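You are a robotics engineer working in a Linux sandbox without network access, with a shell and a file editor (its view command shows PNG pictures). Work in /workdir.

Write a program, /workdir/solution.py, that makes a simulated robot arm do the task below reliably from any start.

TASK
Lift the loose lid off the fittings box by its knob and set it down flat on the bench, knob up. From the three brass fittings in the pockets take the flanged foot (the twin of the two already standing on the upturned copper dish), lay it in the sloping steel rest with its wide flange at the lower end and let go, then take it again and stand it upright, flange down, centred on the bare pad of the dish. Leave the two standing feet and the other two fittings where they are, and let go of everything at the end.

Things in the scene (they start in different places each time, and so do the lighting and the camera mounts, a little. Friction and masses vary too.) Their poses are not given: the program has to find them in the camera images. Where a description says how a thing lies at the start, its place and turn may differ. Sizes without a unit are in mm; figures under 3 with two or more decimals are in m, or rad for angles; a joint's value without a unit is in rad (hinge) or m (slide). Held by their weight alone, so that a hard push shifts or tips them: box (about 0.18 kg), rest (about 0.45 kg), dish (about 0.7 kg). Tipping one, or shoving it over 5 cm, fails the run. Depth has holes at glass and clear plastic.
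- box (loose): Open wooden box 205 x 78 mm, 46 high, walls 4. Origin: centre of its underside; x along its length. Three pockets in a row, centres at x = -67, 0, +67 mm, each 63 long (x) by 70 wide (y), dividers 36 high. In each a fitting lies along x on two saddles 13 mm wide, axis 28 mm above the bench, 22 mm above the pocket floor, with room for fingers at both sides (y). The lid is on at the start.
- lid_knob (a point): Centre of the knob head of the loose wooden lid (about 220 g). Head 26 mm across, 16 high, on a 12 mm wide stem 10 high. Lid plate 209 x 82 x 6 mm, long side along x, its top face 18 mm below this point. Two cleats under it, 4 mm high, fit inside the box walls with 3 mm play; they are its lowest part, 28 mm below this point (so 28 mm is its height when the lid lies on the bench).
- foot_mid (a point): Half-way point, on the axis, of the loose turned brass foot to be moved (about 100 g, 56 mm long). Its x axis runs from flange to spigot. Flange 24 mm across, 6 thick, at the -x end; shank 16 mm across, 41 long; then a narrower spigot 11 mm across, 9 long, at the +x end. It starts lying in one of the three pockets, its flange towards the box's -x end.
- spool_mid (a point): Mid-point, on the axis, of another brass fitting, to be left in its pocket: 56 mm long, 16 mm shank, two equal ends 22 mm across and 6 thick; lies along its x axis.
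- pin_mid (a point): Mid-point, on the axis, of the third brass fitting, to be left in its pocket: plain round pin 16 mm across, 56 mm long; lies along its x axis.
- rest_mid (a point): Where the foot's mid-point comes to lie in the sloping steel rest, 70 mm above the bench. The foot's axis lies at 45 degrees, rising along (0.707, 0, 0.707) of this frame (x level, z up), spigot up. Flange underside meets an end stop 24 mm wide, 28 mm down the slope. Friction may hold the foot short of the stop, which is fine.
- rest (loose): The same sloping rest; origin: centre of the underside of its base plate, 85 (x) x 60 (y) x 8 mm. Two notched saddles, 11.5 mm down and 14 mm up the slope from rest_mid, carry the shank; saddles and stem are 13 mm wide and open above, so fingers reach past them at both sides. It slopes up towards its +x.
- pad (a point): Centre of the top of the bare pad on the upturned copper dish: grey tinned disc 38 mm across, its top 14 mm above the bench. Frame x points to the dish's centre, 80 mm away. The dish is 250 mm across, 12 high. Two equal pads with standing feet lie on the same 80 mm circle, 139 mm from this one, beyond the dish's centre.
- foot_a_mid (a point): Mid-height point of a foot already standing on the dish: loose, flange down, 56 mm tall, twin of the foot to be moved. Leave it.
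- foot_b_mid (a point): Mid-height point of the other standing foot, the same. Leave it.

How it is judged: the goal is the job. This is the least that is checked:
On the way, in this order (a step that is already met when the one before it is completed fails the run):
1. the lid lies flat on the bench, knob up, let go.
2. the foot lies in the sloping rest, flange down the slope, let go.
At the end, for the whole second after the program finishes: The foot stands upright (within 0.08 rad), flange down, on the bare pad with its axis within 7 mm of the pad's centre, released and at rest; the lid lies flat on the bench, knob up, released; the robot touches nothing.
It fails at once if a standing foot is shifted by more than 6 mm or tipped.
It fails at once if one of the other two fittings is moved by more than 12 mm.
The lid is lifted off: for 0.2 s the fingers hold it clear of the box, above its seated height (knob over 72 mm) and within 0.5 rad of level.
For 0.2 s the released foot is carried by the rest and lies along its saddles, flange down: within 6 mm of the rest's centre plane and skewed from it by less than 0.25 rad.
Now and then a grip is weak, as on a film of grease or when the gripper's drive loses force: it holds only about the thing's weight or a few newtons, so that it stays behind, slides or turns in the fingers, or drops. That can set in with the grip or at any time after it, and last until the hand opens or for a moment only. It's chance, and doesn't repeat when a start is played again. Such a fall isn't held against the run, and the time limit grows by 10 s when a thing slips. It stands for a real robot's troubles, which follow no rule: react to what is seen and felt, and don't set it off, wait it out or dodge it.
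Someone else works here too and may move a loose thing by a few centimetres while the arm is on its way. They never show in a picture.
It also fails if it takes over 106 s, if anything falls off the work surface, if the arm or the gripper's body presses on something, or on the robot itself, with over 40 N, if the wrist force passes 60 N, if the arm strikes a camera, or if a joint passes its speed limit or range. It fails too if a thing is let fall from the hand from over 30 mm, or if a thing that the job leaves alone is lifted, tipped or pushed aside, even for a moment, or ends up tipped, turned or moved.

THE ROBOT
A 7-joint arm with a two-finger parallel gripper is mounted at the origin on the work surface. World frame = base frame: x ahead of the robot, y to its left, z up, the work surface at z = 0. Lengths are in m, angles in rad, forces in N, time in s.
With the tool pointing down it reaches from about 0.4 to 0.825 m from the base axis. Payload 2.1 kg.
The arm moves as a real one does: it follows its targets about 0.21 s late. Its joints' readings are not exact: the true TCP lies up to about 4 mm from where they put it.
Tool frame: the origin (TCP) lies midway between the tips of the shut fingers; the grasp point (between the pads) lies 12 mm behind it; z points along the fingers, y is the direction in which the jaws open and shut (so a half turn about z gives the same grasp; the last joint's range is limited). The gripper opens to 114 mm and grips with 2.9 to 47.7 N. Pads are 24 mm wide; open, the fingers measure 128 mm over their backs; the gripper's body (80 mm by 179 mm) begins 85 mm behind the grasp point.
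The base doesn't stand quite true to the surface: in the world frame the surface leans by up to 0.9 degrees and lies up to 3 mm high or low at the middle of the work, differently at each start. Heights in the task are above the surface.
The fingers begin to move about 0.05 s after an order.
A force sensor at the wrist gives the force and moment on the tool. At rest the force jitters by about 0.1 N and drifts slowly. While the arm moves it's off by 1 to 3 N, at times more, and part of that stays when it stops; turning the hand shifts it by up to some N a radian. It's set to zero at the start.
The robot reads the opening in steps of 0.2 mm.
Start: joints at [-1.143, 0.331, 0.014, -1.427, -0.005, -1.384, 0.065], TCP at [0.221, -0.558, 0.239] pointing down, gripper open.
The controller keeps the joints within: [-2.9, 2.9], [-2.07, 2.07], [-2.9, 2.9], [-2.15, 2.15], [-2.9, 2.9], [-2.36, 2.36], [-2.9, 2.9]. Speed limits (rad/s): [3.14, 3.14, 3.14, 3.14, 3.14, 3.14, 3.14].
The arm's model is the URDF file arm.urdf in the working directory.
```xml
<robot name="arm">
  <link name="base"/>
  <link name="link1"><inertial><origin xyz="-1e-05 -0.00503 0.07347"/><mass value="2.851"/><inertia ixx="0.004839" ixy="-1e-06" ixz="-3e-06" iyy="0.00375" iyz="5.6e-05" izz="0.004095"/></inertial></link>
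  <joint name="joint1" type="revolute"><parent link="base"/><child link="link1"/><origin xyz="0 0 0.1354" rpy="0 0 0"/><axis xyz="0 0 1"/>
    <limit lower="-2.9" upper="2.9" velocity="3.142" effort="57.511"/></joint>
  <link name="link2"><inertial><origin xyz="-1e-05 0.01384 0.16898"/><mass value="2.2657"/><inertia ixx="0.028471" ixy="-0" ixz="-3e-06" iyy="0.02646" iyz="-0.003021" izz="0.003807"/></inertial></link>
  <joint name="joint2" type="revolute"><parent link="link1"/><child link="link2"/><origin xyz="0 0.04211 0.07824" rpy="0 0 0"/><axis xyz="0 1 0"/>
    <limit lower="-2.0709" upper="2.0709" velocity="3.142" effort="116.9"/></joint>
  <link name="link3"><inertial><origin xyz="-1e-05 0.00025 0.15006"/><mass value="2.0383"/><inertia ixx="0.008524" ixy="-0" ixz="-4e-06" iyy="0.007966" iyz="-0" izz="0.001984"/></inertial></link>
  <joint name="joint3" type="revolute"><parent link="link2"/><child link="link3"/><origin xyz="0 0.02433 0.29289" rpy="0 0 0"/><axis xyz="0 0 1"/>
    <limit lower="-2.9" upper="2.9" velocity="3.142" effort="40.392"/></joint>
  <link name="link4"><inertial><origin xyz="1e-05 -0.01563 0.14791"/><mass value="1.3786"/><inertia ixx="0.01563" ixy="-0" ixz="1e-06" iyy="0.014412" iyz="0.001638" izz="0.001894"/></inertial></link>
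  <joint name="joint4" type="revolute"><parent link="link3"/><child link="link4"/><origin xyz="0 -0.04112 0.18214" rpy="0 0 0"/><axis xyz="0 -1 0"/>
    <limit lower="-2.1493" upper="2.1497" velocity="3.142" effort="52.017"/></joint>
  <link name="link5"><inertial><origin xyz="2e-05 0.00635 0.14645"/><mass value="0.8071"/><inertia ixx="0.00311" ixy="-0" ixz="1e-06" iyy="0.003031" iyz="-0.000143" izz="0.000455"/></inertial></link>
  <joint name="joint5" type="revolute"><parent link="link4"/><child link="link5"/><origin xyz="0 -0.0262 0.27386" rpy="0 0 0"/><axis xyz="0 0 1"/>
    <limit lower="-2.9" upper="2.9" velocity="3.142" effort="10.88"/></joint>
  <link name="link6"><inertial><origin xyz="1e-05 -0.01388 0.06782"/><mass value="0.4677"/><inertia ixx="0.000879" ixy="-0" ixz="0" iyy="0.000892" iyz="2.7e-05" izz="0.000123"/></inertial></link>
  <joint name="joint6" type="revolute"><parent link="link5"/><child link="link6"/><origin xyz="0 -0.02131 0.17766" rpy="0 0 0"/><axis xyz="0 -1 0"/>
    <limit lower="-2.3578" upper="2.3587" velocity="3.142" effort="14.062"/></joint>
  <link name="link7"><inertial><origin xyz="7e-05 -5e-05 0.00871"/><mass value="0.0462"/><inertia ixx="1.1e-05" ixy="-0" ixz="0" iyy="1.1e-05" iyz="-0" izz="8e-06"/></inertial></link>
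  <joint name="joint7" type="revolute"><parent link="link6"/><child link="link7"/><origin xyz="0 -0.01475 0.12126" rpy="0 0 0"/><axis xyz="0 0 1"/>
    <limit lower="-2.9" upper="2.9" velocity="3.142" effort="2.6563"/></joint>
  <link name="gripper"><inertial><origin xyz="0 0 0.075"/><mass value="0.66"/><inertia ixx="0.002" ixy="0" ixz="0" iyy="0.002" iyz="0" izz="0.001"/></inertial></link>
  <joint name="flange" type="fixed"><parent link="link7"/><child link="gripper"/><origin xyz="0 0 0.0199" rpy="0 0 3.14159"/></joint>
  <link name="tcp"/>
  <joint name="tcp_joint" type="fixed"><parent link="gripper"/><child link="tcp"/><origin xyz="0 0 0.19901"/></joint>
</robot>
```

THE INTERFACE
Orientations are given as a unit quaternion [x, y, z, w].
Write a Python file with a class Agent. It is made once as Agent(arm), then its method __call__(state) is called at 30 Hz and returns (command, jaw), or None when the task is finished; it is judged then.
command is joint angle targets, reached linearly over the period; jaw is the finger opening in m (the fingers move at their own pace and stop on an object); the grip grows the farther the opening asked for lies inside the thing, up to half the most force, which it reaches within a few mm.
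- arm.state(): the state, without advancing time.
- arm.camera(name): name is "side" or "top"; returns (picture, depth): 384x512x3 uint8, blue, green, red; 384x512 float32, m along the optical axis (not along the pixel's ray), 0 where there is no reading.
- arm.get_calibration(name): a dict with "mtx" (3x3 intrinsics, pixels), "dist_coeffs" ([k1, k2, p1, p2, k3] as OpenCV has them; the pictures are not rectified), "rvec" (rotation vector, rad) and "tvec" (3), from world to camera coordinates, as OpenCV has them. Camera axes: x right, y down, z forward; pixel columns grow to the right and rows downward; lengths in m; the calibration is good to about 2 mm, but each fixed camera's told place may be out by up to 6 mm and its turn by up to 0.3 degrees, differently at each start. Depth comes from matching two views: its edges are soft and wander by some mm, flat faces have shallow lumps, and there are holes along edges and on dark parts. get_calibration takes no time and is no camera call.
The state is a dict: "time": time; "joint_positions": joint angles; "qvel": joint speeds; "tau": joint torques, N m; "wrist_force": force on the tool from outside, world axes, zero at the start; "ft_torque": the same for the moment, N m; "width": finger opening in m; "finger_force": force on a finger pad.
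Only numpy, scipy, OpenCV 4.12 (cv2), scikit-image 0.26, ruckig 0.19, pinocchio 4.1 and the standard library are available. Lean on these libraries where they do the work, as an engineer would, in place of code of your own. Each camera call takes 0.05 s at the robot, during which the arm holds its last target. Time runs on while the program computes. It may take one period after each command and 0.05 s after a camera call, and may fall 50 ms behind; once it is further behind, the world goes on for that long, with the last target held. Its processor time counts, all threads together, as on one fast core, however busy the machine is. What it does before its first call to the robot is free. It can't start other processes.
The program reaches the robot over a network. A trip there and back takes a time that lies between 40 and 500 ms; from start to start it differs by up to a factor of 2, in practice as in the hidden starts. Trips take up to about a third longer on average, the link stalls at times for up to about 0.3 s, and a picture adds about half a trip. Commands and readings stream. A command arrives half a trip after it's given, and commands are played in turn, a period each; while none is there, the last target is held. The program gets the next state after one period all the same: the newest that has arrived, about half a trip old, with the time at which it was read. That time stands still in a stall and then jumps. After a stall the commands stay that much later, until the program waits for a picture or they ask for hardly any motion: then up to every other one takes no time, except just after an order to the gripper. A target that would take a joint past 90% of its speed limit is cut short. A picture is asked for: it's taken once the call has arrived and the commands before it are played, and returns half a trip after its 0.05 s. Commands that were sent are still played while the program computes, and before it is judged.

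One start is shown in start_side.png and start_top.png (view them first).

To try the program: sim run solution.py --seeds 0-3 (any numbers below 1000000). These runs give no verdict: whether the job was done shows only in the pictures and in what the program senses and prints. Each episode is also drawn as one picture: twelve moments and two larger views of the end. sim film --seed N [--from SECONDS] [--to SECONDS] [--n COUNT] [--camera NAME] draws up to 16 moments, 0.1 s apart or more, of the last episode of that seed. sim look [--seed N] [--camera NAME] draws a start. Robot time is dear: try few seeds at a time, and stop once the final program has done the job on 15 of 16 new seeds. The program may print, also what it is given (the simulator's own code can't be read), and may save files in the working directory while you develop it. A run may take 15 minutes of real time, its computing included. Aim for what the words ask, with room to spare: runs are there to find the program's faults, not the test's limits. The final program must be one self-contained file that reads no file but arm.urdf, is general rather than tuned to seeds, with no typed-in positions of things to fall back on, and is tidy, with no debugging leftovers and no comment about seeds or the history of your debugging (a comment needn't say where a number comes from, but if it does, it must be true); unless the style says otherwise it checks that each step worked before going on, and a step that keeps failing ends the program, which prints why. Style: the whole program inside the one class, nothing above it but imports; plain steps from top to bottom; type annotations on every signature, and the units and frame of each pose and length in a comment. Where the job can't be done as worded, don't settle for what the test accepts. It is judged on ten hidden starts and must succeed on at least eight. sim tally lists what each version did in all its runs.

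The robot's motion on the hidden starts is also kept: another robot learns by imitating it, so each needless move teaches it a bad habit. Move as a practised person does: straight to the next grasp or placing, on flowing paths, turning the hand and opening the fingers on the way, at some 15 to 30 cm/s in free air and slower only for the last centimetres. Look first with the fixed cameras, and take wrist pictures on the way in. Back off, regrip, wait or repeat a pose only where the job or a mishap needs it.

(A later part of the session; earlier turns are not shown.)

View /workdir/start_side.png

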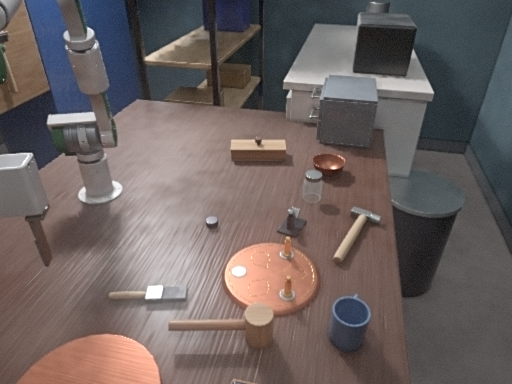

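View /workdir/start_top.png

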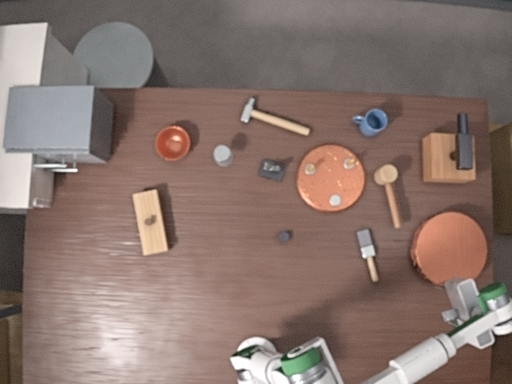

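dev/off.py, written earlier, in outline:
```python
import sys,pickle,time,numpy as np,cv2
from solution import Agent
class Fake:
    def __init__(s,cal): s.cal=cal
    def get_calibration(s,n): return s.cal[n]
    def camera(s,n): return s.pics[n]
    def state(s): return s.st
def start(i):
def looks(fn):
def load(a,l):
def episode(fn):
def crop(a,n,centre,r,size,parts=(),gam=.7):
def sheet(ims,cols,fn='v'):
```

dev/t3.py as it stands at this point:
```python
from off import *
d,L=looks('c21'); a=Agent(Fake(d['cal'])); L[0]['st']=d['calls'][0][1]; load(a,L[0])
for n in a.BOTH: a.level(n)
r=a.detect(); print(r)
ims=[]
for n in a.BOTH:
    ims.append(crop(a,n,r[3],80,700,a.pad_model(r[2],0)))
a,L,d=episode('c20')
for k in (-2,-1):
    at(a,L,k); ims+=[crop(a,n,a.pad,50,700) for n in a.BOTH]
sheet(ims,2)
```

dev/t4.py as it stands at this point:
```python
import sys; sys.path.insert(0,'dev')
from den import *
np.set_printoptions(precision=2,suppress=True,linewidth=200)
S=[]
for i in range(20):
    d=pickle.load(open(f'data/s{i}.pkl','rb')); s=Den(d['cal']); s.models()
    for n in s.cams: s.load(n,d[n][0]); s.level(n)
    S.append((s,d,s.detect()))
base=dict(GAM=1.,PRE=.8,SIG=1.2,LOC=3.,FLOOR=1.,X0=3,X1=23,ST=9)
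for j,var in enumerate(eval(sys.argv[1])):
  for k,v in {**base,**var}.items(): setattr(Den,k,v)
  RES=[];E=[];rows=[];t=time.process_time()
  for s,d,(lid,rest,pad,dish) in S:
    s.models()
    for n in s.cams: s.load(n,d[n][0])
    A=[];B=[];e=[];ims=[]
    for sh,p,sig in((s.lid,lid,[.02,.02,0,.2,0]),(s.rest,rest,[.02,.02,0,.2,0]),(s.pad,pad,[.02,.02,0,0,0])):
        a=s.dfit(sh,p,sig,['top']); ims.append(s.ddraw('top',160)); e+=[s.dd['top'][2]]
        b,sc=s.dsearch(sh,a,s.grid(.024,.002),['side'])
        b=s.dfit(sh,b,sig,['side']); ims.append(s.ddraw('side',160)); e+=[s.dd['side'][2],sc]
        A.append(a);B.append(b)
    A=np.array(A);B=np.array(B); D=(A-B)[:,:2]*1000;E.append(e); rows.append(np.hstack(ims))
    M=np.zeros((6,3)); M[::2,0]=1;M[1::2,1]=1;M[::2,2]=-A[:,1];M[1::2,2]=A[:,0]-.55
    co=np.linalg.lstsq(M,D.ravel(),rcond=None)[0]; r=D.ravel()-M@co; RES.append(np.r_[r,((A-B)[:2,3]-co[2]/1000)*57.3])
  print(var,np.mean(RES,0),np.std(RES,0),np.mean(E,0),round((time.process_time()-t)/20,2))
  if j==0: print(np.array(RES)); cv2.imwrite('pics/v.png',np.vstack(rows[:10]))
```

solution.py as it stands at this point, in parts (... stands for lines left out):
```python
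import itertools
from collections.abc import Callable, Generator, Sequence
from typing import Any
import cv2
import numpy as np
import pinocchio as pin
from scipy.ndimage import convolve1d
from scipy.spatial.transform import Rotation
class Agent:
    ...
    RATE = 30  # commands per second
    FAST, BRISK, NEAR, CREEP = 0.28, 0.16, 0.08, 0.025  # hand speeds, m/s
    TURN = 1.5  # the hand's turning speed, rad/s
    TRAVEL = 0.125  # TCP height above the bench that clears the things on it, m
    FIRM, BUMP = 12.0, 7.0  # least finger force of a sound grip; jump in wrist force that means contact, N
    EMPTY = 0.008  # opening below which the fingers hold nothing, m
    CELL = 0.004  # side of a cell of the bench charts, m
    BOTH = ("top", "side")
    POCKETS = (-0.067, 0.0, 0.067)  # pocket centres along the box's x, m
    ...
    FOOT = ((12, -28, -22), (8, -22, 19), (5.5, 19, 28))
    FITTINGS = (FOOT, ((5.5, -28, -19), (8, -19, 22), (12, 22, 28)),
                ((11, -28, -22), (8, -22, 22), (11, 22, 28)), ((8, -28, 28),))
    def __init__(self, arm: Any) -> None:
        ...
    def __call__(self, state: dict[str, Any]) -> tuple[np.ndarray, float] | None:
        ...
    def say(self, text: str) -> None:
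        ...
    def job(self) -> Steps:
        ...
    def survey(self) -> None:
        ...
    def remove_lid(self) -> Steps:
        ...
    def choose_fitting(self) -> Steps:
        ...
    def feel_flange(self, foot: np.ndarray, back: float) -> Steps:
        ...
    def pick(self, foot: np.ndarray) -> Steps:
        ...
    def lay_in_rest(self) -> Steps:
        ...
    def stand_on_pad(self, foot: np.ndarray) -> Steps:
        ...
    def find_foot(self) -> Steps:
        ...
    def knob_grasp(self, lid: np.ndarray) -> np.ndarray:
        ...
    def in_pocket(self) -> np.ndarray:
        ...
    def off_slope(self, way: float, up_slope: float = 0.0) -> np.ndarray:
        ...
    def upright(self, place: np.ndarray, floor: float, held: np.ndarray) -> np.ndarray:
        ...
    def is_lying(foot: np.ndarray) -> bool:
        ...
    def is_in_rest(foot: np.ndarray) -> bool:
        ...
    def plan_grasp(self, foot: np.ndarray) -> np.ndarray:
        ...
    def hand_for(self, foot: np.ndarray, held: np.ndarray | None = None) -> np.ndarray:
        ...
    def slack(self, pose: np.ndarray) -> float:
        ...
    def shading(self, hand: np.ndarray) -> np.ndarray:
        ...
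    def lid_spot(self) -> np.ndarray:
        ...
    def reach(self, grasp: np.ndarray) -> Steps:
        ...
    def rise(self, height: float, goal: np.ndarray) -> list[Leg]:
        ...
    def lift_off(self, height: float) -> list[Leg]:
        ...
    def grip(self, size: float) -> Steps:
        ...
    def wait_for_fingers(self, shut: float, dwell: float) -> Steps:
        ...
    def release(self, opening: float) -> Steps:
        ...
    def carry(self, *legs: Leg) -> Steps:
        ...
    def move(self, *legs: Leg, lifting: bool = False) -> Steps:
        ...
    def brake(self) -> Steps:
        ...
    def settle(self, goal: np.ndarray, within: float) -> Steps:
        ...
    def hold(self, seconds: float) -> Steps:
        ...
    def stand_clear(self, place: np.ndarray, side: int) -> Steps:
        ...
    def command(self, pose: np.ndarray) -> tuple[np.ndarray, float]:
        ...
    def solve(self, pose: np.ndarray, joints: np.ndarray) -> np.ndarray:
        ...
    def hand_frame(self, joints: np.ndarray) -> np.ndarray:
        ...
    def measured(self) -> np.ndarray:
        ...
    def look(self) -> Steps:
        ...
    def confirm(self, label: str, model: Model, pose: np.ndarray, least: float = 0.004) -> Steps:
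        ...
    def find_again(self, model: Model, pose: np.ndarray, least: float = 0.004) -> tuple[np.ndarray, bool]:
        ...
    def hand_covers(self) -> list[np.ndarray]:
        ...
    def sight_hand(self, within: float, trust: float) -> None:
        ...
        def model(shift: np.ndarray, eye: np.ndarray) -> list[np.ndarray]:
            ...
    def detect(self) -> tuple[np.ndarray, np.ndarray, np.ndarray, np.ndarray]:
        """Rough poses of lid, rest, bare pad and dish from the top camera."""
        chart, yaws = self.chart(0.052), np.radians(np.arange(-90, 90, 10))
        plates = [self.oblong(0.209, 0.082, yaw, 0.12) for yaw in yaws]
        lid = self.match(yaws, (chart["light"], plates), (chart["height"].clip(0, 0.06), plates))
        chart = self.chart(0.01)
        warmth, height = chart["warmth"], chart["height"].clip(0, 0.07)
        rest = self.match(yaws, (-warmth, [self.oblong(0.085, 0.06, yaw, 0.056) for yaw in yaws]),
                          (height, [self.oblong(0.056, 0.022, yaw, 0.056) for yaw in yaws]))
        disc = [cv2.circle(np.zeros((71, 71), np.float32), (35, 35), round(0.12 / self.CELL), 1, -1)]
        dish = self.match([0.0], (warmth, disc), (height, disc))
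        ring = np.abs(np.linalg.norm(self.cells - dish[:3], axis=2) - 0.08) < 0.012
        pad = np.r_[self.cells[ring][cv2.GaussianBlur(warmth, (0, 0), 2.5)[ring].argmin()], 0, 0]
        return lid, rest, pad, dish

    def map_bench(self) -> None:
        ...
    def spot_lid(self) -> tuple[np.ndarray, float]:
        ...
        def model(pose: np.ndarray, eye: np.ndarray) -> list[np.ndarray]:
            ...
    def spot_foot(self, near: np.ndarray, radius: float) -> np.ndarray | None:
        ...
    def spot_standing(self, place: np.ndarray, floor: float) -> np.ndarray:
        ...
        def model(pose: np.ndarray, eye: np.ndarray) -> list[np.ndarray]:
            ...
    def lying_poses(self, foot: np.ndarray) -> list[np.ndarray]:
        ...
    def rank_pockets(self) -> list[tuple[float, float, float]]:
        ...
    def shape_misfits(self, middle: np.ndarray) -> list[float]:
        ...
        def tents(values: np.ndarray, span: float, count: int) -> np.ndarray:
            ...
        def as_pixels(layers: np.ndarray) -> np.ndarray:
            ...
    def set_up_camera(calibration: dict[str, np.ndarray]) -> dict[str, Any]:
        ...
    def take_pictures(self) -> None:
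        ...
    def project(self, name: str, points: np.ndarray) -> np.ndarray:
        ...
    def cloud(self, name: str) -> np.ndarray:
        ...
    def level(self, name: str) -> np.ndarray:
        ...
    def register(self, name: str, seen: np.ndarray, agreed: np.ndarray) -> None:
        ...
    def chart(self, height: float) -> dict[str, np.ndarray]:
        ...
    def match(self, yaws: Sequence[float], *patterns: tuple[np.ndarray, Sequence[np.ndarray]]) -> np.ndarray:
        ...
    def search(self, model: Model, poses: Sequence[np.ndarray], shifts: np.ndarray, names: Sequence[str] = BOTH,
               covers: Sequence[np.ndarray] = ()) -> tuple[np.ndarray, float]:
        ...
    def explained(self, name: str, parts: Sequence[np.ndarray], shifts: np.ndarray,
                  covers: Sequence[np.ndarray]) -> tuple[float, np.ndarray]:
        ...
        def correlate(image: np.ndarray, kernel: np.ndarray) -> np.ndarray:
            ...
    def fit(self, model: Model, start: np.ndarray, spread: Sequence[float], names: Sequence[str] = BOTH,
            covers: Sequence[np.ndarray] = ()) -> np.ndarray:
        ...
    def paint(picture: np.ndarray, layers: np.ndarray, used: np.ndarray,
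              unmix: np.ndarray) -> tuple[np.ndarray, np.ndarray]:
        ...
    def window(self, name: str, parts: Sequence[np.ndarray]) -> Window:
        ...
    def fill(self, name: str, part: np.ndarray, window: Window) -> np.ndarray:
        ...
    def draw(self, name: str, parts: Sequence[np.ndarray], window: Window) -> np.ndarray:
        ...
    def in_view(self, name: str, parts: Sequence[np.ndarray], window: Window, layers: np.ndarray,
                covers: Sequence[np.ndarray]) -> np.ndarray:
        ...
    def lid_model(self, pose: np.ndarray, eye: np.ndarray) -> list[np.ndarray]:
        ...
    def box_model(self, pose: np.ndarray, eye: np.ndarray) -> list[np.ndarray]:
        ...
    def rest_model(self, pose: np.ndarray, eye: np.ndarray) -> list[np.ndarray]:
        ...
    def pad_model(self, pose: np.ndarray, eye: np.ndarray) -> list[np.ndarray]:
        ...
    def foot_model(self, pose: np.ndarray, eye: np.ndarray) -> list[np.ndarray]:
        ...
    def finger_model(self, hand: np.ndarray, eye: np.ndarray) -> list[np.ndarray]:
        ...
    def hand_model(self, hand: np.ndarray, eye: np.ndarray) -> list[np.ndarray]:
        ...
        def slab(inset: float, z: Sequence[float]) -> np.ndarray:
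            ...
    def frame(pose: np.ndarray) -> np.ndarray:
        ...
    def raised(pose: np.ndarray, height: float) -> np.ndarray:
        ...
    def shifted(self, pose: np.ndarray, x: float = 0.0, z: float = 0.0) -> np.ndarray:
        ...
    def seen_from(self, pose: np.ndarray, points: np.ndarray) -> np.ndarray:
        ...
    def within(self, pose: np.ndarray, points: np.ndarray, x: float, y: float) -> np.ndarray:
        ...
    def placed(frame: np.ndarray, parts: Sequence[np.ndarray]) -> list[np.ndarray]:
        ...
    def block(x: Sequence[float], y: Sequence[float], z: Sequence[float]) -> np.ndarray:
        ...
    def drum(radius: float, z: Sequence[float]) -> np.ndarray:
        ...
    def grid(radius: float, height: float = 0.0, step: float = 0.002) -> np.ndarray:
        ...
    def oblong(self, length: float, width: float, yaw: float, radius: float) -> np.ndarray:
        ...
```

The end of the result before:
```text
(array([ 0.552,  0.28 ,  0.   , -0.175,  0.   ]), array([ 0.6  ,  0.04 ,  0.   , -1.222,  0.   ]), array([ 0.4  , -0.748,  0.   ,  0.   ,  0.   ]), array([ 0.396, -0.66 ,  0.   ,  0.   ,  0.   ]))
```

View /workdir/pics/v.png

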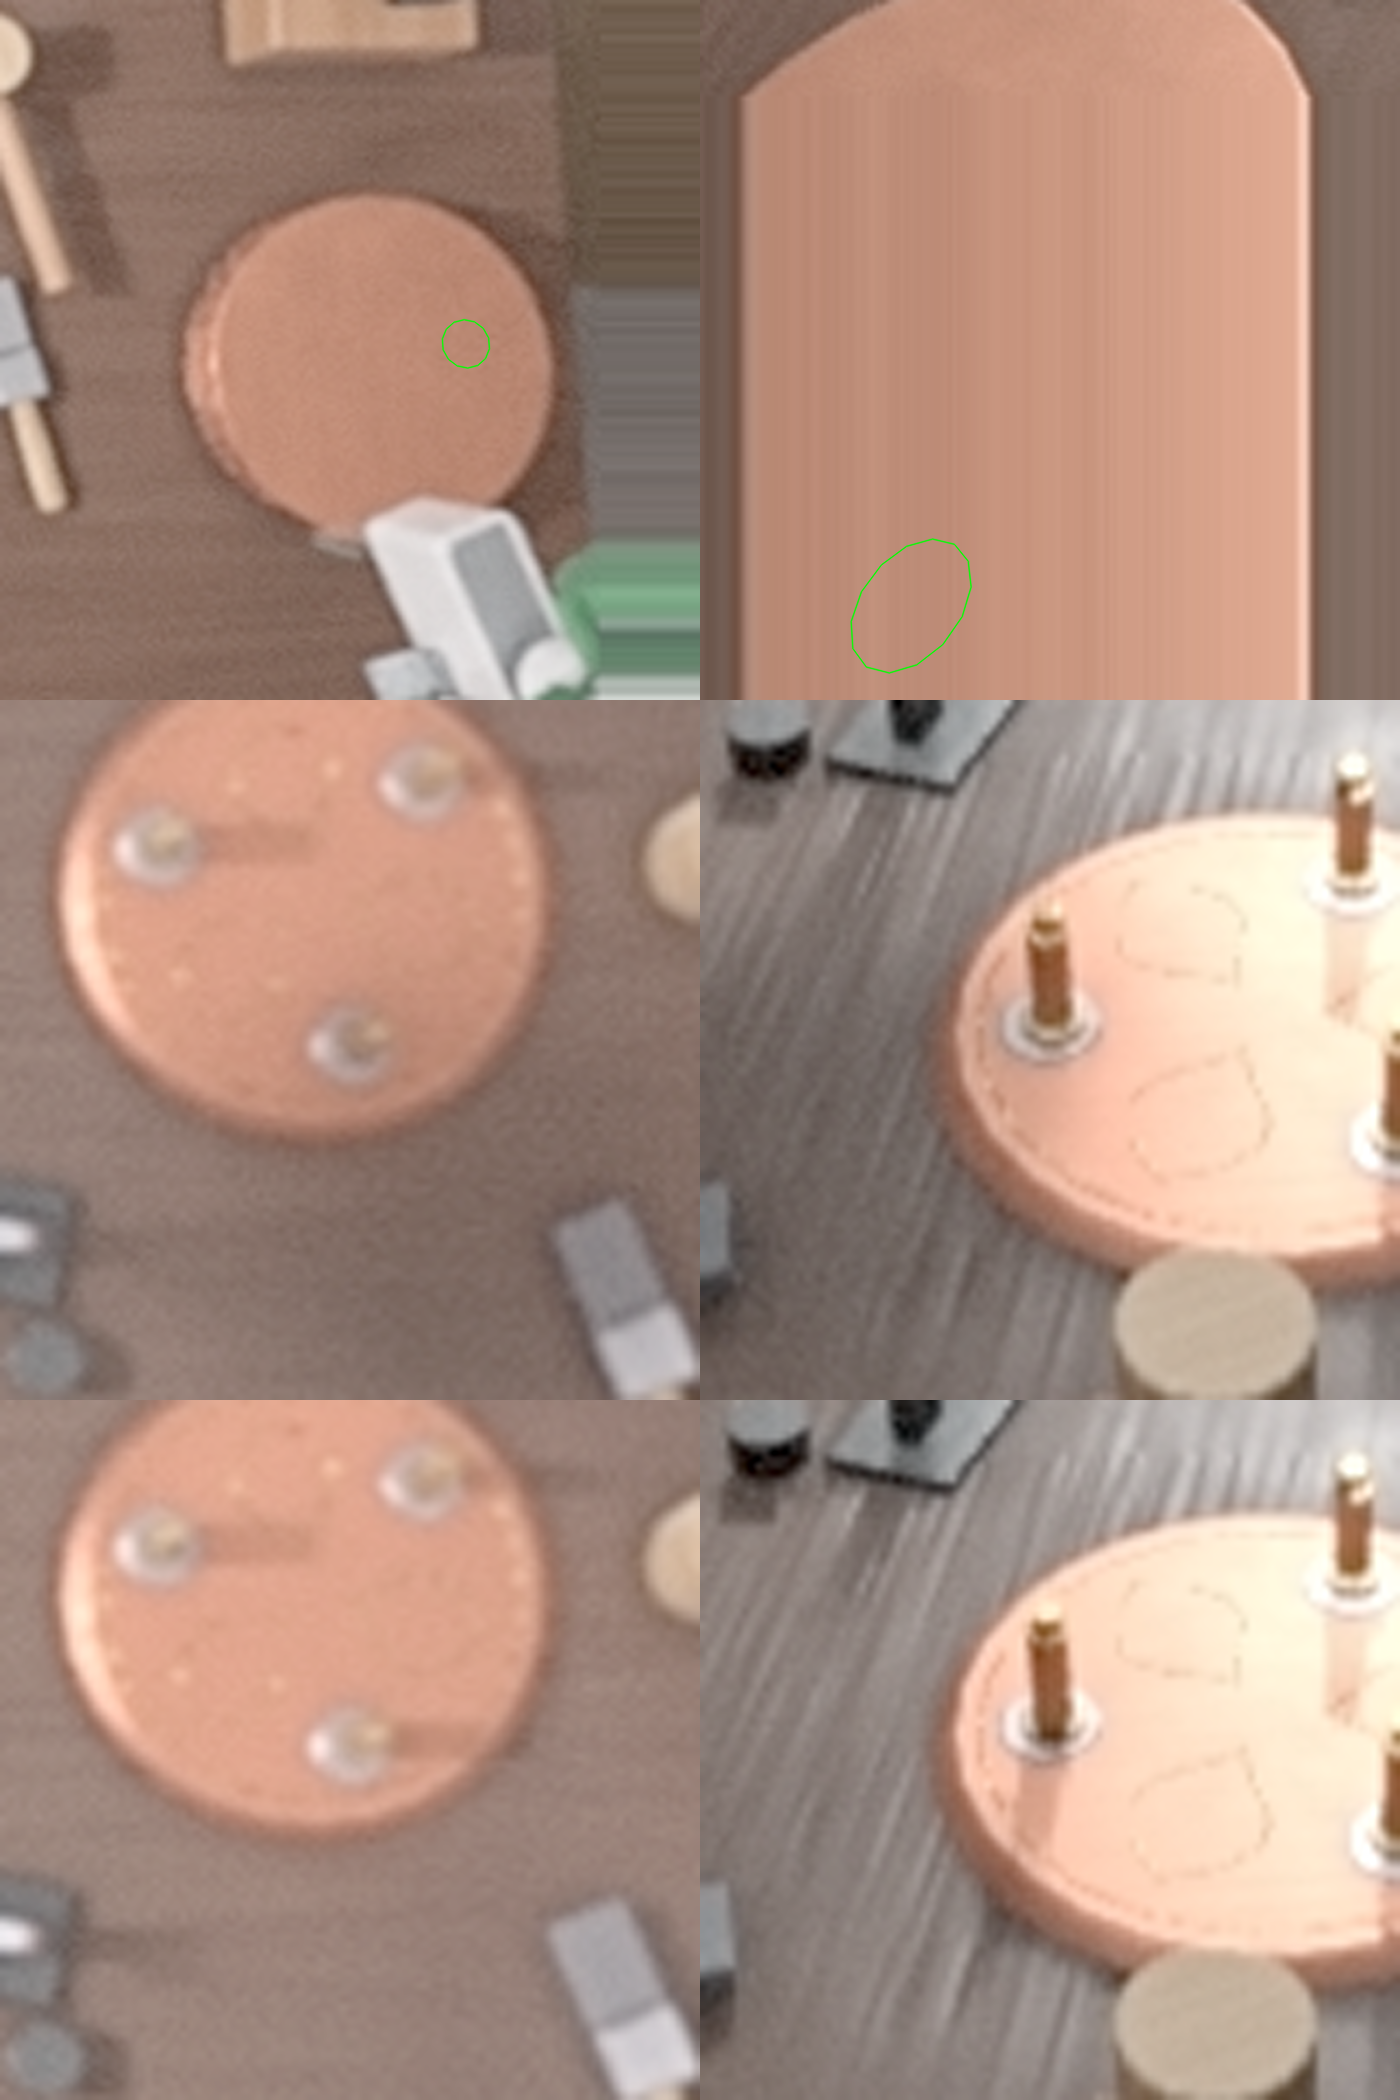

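```bash
cd /workdir && export OMP_NUM_THREADS=1 && python - <<'E'
s=open('solution.py').read()
a=s.index("        disc = [cv2.circle"); b=s.index("        ring = np.abs")
s=s[:a]+'''        yaws = np.radians(np.arange(0, 120, 10))
        ticks = np.arange(-35, 36) * self.CELL
        cells = ticks + 1j * ticks[:, None]
        pads = 0.08 * np.exp(1j * (yaws[:, None] + np.radians([0, 120, 240])))
        copper = [np.float32((np.abs(cells) < 0.12) & (np.abs(cells[..., None] - three).min(2) > 0.019))
                  for three in pads]
        holes = [np.float32(np.abs(cells) < 0.12) - disc for disc in copper]
        greyness = cv2.medianBlur(warmth.clip(0, 255).astype(np.uint8), 25) - warmth
        dish = self.match(yaws, (warmth, copper), (greyness, holes), (-np.abs(height - 0.012), copper))
'''+s[b:]
open('solution.py','w').write(s)
E
cat > dev/t3.py <<'E'
from off import *
import solution
m0=Agent.match
def m(s,yaws,*p):
    r=m0(s,yaws,*p)
    border = len(p[0][1][0]) // 2
    cells = s.cells[border:-border, border:-border]; reach = np.linalg.norm(cells, axis=2)
    sc=np.repeat([1.0 * ((reach > 0.3) & (reach < 0.86) & (np.abs(cells[..., 1]) < 0.66))], len(yaws), 0)
    for chart,t in p: sc*=[cv2.matchTemplate(chart, cv2.GaussianBlur(x, (0, 0), 0.8), cv2.TM_CCOEFF_NORMED).clip(0) for x in t]
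    sc=sc.max(0); far=np.linalg.norm(cells-r[:3],axis=2)>.06
    O.append(f'{r[:2]} {sc.max():.3f}/{sc[far].max():.3f}'); return r
Agent.match=m
for i in list(range(20))+['c20','c21','c22','c23']:
    O=[]
    if type(i)==int: a=start(i); a.survey()
    else: a,L,d=episode(i)
    print(i,*O,np.linalg.norm(a.pad-a.dish*[1,1,1,0,0]).round(3))
E
python dev/t3.py
```

```text
0 [0.436 0.284] 0.781/0.457 [ 0.488 -0.092] 0.887/0.705 [ 0.532 -0.376] 0.399/0.061 0.082
1 [0.572 0.268] 0.810/0.386 [0.644 0.084] 0.805/0.584 [ 0.548 -0.328] 0.473/0.060 0.079
2 [0.608 0.32 ] 0.843/0.496 [ 0.572 -0.072] 0.858/0.627 [ 0.696 -0.324] 0.400/0.049 0.079
3 [0.408 0.3  ] 0.807/0.461 [0.624 0.088] 0.836/0.705 [ 0.48  -0.272] 0.514/0.060 0.081
4 [0.544 0.392] 0.765/0.405 [ 0.644 -0.008] 0.802/0.687 [ 0.572 -0.304] 0.479/0.057 0.078
5 [0.452 0.292] 0.841/0.474 [0.584 0.016] 0.833/0.594 [ 0.656 -0.316] 0.339/0.072 0.079
6 [0.62  0.216] 0.887/0.441 [ 0.632 -0.072] 0.821/0.663 [ 0.536 -0.324] 0.469/0.072 0.077
7 [0.472 0.248] 0.739/0.437 [0.572 0.132] 0.733/0.679 [ 0.58  -0.244] 0.388/0.098 0.082
8 [0.508 0.384] 0.755/0.452 [ 0.576 -0.08 ] 0.847/0.657 [ 0.584 -0.396] 0.413/0.043 0.081
9 [0.596 0.196] 0.812/0.451 [0.636 0.02 ] 0.699/0.631 [ 0.532 -0.18 ] 0.489/0.063 0.084
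10 [0.62  0.368] 0.856/0.478 [0.604 0.048] 0.789/0.615 [ 0.508 -0.16 ] 0.507/0.052 0.08
11 [0.428 0.208] 0.827/0.410 [0.468 0.056] 0.833/0.646 [ 0.46 -0.22] 0.524/0.063 0.076
12 [0.544 0.448] 0.853/0.441 [0.664 0.028] 0.744/0.674 [ 0.708 -0.248] 0.483/0.076 0.078
13 [0.528 0.216] 0.854/0.433 [0.72  0.112] 0.806/0.660 [ 0.556 -0.208] 0.405/0.052 0.087
14 [0.592 0.376] 0.808/0.496 [0.504 0.132] 0.799/0.653 [ 0.628 -0.156] 0.472/0.063 0.079
15 [0.48 0.42] 0.860/0.503 [0.64  0.112] 0.771/0.644 [ 0.664 -0.208] 0.389/0.061 0.078
16 [0.464 0.26 ] 0.792/0.462 [0.588 0.1  ] 0.710/0.630 [ 0.656 -0.304] 0.479/0.079 0.077
17 [0.484 0.308] 0.840/0.472 [ 0.468 -0.08 ] 0.777/0.668 [ 0.504 -0.344] 0.403/0.090 0.08
18 [0.48  0.388] 0.807/0.417 [0.648 0.1  ] 0.813/0.614 [ 0.596 -0.292] 0.407/0.054 0.081
19 [0.508 0.344] 0.702/0.394 [0.468 0.052] 0.738/0.611 [ 0.664 -0.252] 0.484/0.069 0.084
c20 [0.596 0.184] 0.834/0.423 [ 0.464 -0.076] 0.802/0.637 [ 0.616 -0.228] 0.462/0.049 0.079
c21 [0.552 0.28 ] 0.834/0.468 [0.6  0.04] 0.784/0.601 [ 0.544 -0.22 ] 0.401/0.047 0.085
c22 [0.496 0.376] 0.859/0.456 [ 0.532 -0.008] 0.847/0.646 [ 0.532 -0.292] 0.472/0.053 0.079
c23 [0.584 0.236] 0.809/0.402 [ 0.552 -0.048] 0.810/0.667 [ 0.692 -0.264] 0.413/0.066 0.08
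```

```bash
cd /workdir && export OMP_NUM_THREADS=1 && cat > dev/t3.py <<'E'
from off import *
import solution
m0=Agent.match
def m(s,yaws,*p):
    r=m0(s,yaws,*p)
    if len(p[0][1][0])!=29: return r
    border = len(p[0][1][0]) // 2
    cells = s.cells[border:-border, border:-border]; reach = np.linalg.norm(cells, axis=2)
    sc=np.repeat([1.0 * ((reach > 0.3) & (reach < 0.86) & (np.abs(cells[..., 1]) < 0.66))], len(yaws), 0)
    for chart,t in p: sc*=[cv2.matchTemplate(chart, cv2.GaussianBlur(x, (0, 0), 0.8), cv2.TM_CCOEFF_NORMED).clip(0) for x in t]
    for k in range(4):
        t,i,j=np.unravel_index(sc.argmax(),sc.shape); P=np.r_[cells[i,j],yaws[t],0]
        t0=time.process_time();q=s.search(s.rest_model,[P,P+[0,0,0,np.pi,0]],s.grid(.016))[1]
        O.append(f'{P[:2]} {sc.max():.2f} {q:.2f}|'); sc[:,np.linalg.norm(cells-P[:3],axis=2)<.06]=0
    O.append(round(time.process_time()-t0,3))
    return r
Agent.match=m
for i in list(range(20))+['c20','c21','c22','c23']:
    O=[]
    if type(i)==int: a=start(i); a.survey()
    else: a,L,d=episode(i)
    print(i,*O)
E
python dev/t3.py
```

```text
0 [ 0.488 -0.092] 0.89 0.74| [0.74  0.188] 0.71 0.39| [ 0.332 -0.3  ] 0.59 0.42| [0.848 0.   ] 0.49 0.31| 0.034
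1 [0.644 0.084] 0.80 0.55| [0.744 0.132] 0.58 0.45| [ 0.436 -0.136] 0.52 0.46| [ 0.36  -0.348] 0.42 0.50| 0.039
2 [ 0.572 -0.072] 0.86 0.70| [0.768 0.112] 0.63 0.45| [ 0.42  -0.328] 0.60 0.37| [ 0.404 -0.12 ] 0.55 0.56| 0.035
3 [0.624 0.088] 0.84 0.67| [0.776 0.176] 0.71 0.44| [ 0.232 -0.284] 0.53 0.39| [ 0.372 -0.112] 0.45 0.39| 0.032
4 [ 0.644 -0.008] 0.80 0.61| [0.784 0.128] 0.69 0.46| [ 0.344 -0.332] 0.52 0.49| [ 0.384 -0.052] 0.51 0.56| 0.033
5 [0.584 0.016] 0.83 0.65| [0.8   0.116] 0.59 0.36| [ 0.384 -0.356] 0.56 0.47| [0.828 0.02 ] 0.45 0.26| 0.032
6 [ 0.632 -0.072] 0.82 0.69| [0.788 0.16 ] 0.66 0.43| [ 0.424 -0.036] 0.51 0.53| [ 0.36  -0.364] 0.49 0.45| 0.039
7 [0.572 0.132] 0.73 0.58| [0.784 0.116] 0.68 0.41| [0.796 0.012] 0.52 0.27| [ 0.416 -0.344] 0.51 0.41| 0.038
8 [ 0.576 -0.08 ] 0.85 0.79| [0.744 0.072] 0.66 0.39| [ 0.424 -0.08 ] 0.52 0.48| [0.856 0.056] 0.52 0.26| 0.033
9 [0.636 0.02 ] 0.70 0.47| [0.772 0.096] 0.63 0.39| [ 0.376 -0.384] 0.59 0.43| [ 0.364 -0.076] 0.56 0.59| 0.035
10 [0.604 0.048] 0.79 0.64| [0.736 0.136] 0.62 0.38| [ 0.4   -0.356] 0.47 0.41| [ 0.352 -0.052] 0.42 0.31| 0.036
11 [0.468 0.056] 0.83 0.50| [0.796 0.168] 0.65 0.50| [ 0.324 -0.388] 0.50 0.47| [ 0.4   -0.044] 0.42 0.37| 0.032
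12 [0.664 0.028] 0.74 0.69| [0.748 0.188] 0.67 0.41| [ 0.356 -0.32 ] 0.55 0.50| [ 0.388 -0.112] 0.50 0.43| 0.032
13 [0.72  0.112] 0.81 0.48| [0.792 0.208] 0.66 0.51| [ 0.384 -0.352] 0.51 0.44| [0.82  0.036] 0.49 0.26| 0.033
14 [0.504 0.132] 0.80 0.60| [0.768 0.164] 0.65 0.47| [ 0.372 -0.04 ] 0.54 0.45| [ 0.348 -0.296] 0.53 0.50| 0.037
15 [0.64  0.112] 0.77 0.64| [0.768 0.092] 0.64 0.35| [ 0.396 -0.388] 0.56 0.48| [ 0.416 -0.096] 0.53 0.45| 0.032
16 [0.588 0.1  ] 0.71 0.65| [0.784 0.16 ] 0.63 0.45| [ 0.388 -0.316] 0.54 0.52| [ 0.404 -0.064] 0.53 0.57| 0.036
17 [ 0.468 -0.08 ] 0.78 0.78| [0.788 0.148] 0.67 0.42| [ 0.248 -0.48 ] 0.58 0.47| [ 0.364 -0.072] 0.48 0.50| 0.033
18 [0.648 0.1  ] 0.81 0.64| [0.78  0.132] 0.61 0.39| [ 0.372 -0.364] 0.54 0.46| [0.856 0.016] 0.50 0.36| 0.033
19 [0.468 0.052] 0.74 0.64| [0.768 0.128] 0.61 0.42| [ 0.468 -0.1  ] 0.51 0.43| [ 0.412 -0.308] 0.47 0.42| 0.04
c20 [ 0.464 -0.076] 0.80 0.73| [0.78  0.128] 0.64 0.42| [ 0.408 -0.38 ] 0.52 0.48| [0.836 0.004] 0.47 0.27| 0.033
c21 [0.6  0.04] 0.78 0.50| [0.792 0.124] 0.60 0.44| [ 0.4   -0.384] 0.50 0.44| [ 0.404 -0.116] 0.40 0.36| 0.036
c22 [ 0.532 -0.008] 0.85 0.71| [0.728 0.092] 0.65 0.48| [ 0.348 -0.32 ] 0.50 0.45| [0.844 0.068] 0.48 0.25| 0.034
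c23 [ 0.552 -0.048] 0.81 0.67| [0.764 0.112] 0.67 0.36| [ 0.352 -0.364] 0.50 0.51| [ 0.44  -0.104] 0.47 0.38| 0.036
```

```bash
cd /workdir && export OMP_NUM_THREADS=1 && cat > dev/t4.py <<'E'
from off import *
ims=[]
for i in [0,7,9,12,13,16]:
    a=start(i); a.survey(); ch=a.chart(.01); h=ch['height']
    for P in (a.rest,np.array([.77,.14,0])):
        j=np.unravel_index(np.linalg.norm(a.cells-P[:3],axis=2).argmin(),h.shape); w=np.s_[j[0]-22:j[0]+23,j[1]-22:j[1]+23]
        print(i,h[w].max().round(3),h[w][14:-14,14:-14].max().round(3),end=' ')
        ims+=[cv2.resize(cv2.applyColorMap((h[w]*2550).clip(0,255).astype(np.uint8),cv2.COLORMAP_TURBO),(250,250),interpolation=0),cv2.resize(cv2.applyColorMap((ch['warmth'][w]*6+60).clip(0,255).astype(np.uint8),cv2.COLORMAP_TURBO),(250,250),interpolation=0)]
    print()
sheet(ims,8)
E
python dev/t4.py
```

View /workdir/pics/v.png

```text
0 0.052 0.052 0 0.089 0.079 
7 0.051 0.046 7 0.094 0.094 
9 0.06 0.06 9 0.091 0.087 
12 0.057 0.057 12 0.092 0.089 
13 0.091 0.05 13 0.091 0.007 
16 0.047 0.047 16 0.091 0.091
```

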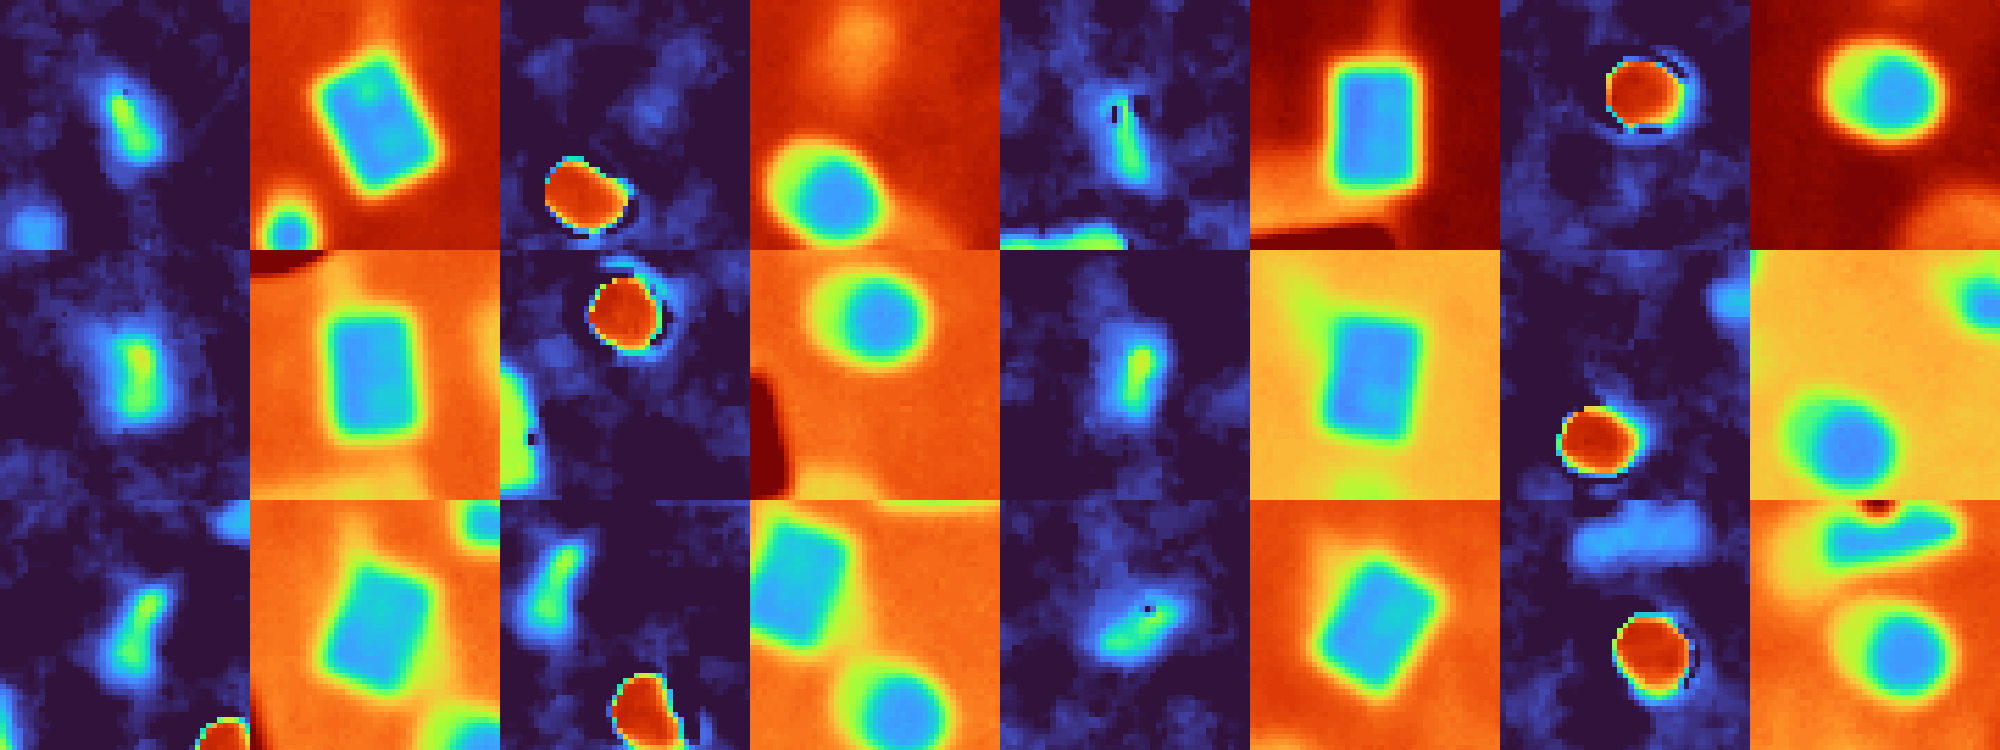

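```bash
cd /workdir && export OMP_NUM_THREADS=1 && python - <<'E'
s=open('solution.py').read()
s=s.replace('''        warmth, height = chart["warmth"], chart["height"].clip(0, 0.07)
''','''        warmth, height = chart["warmth"], chart["height"].clip(0)
        stem = np.where(cv2.dilate(height, np.ones((7, 7))) < 0.08, height, 0).clip(0.018)
''').replace("(height, [self.oblong(0.056, 0.022","(stem, [self.oblong(0.056, 0.022").replace("(-np.abs(height - 0.012), copper)","(-np.abs(height - 0.012).clip(0, 0.06), copper)")
open('solution.py','w').write(s)
E
python dev/t3.py
```

```text
0 [ 0.488 -0.092] 0.87 0.74| [ 0.328 -0.3  ] 0.67 0.43| [0.848 0.   ] 0.56 0.31| [ 0.424 -0.004] 0.37 0.52| 0.03
1 [0.644 0.084] 0.82 0.55| [ 0.432 -0.14 ] 0.45 0.49| [0.82  0.076] 0.35 0.23| [ 0.552 -0.268] 0.21 0.28| 0.032
2 [ 0.572 -0.072] 0.87 0.70| [ 0.416 -0.328] 0.71 0.37| [ 0.404 -0.124] 0.47 0.59| [0.856 0.016] 0.26 0.33| 0.029
3 [0.624 0.084] 0.79 0.66| [ 0.232 -0.284] 0.55 0.37| [0.804 0.012] 0.42 0.27| [ 0.504 -0.216] 0.33 0.33| 0.035
4 [ 0.648 -0.008] 0.82 0.61| [ 0.328 -0.336] 0.57 0.49| [0.828 0.04 ] 0.33 0.28| [ 0.388 -0.06 ] 0.25 0.55| 0.03
5 [0.584 0.016] 0.88 0.65| [0.828 0.024] 0.55 0.23| [ 0.38 -0.36] 0.34 0.47| [0.82  0.116] 0.27 0.33| 0.03
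6 [ 0.632 -0.072] 0.85 0.69| [ 0.424 -0.04 ] 0.38 0.46| [ 0.352 -0.372] 0.37 0.45| [0.812 0.08 ] 0.29 0.27| 0.03
7 [0.576 0.132] 0.76 0.62| [0.792 0.012] 0.65 0.26| [ 0.404 -0.344] 0.55 0.41| [ 0.412 -0.128] 0.27 0.59| 0.031
8 [ 0.576 -0.08 ] 0.87 0.75| [0.856 0.052] 0.64 0.27| [ 0.424 -0.088] 0.43 0.54| [ 0.388 -0.452] 0.41 0.46| 0.038
9 [0.636 0.02 ] 0.74 0.47| [ 0.372 -0.384] 0.71 0.42| [ 0.364 -0.08 ] 0.38 0.59| [0.776 0.012] 0.33 0.32| 0.03
10 [0.604 0.052] 0.79 0.64| [ 0.392 -0.36 ] 0.47 0.41| [0.796 0.036] 0.47 0.32| [ 0.776 -0.368] 0.16 0.32| 0.035
11 [0.468 0.056] 0.83 0.50| [0.824 0.012] 0.53 0.31| [ 0.304 -0.4  ] 0.37 0.46| [ 0.776 -0.364] 0.29 0.34| 0.034
12 [0.664 0.028] 0.74 0.69| [ 0.356 -0.32 ] 0.70 0.50| [0.852 0.088] 0.34 0.31| [ 0.388 -0.116] 0.23 0.43| 0.03
13 [0.72  0.112] 0.81 0.48| [0.824 0.036] 0.58 0.26| [ 0.392 -0.348] 0.46 0.38| [ 0.548 -0.144] 0.34 0.26| 0.03
14 [0.504 0.136] 0.85 0.67| [ 0.344 -0.3  ] 0.51 0.50| [0.808 0.072] 0.41 0.30| [ 0.368 -0.04 ] 0.38 0.45| 0.029
15 [0.64  0.112] 0.75 0.73| [ 0.392 -0.392] 0.61 0.47| [ 0.412 -0.096] 0.48 0.45| [ 0.68  -0.148] 0.28 0.24| 0.032
16 [0.588 0.1  ] 0.72 0.60| [ 0.38 -0.32] 0.58 0.48| [0.768 0.076] 0.49 0.32| [ 0.404 -0.072] 0.28 0.52| 0.029
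17 [ 0.468 -0.08 ] 0.82 0.71| [ 0.244 -0.484] 0.61 0.48| [0.824 0.056] 0.44 0.29| [ 0.512 -0.288] 0.26 0.42| 0.031
18 [0.652 0.1  ] 0.85 0.65| [0.856 0.016] 0.63 0.36| [ 0.372 -0.364] 0.49 0.46| [ 0.6   -0.228] 0.28 0.25| 0.034
19 [0.468 0.052] 0.76 0.64| [ 0.404 -0.312] 0.36 0.43| [ 0.68  -0.192] 0.29 0.33| [ 0.464 -0.108] 0.26 0.46| 0.03
c20 [ 0.46 -0.08] 0.80 0.73| [ 0.408 -0.38 ] 0.53 0.48| [0.84 0.  ] 0.51 0.32| [ 0.372 -0.096] 0.35 0.30| 0.032
c21 [0.6  0.04] 0.80 0.50| [ 0.396 -0.388] 0.65 0.44| [ 0.396 -0.112] 0.28 0.34| [ 0.58  -0.172] 0.24 0.28| 0.034
c22 [ 0.532 -0.008] 0.91 0.71| [0.84  0.068] 0.60 0.25| [ 0.34  -0.324] 0.58 0.45| [ 0.788 -0.324] 0.28 0.35| 0.035
c23 [ 0.552 -0.048] 0.82 0.67| [ 0.436 -0.104] 0.36 0.46| [ 0.34  -0.368] 0.31 0.48| [ 0.696 -0.204] 0.31 0.35| 0.031
```

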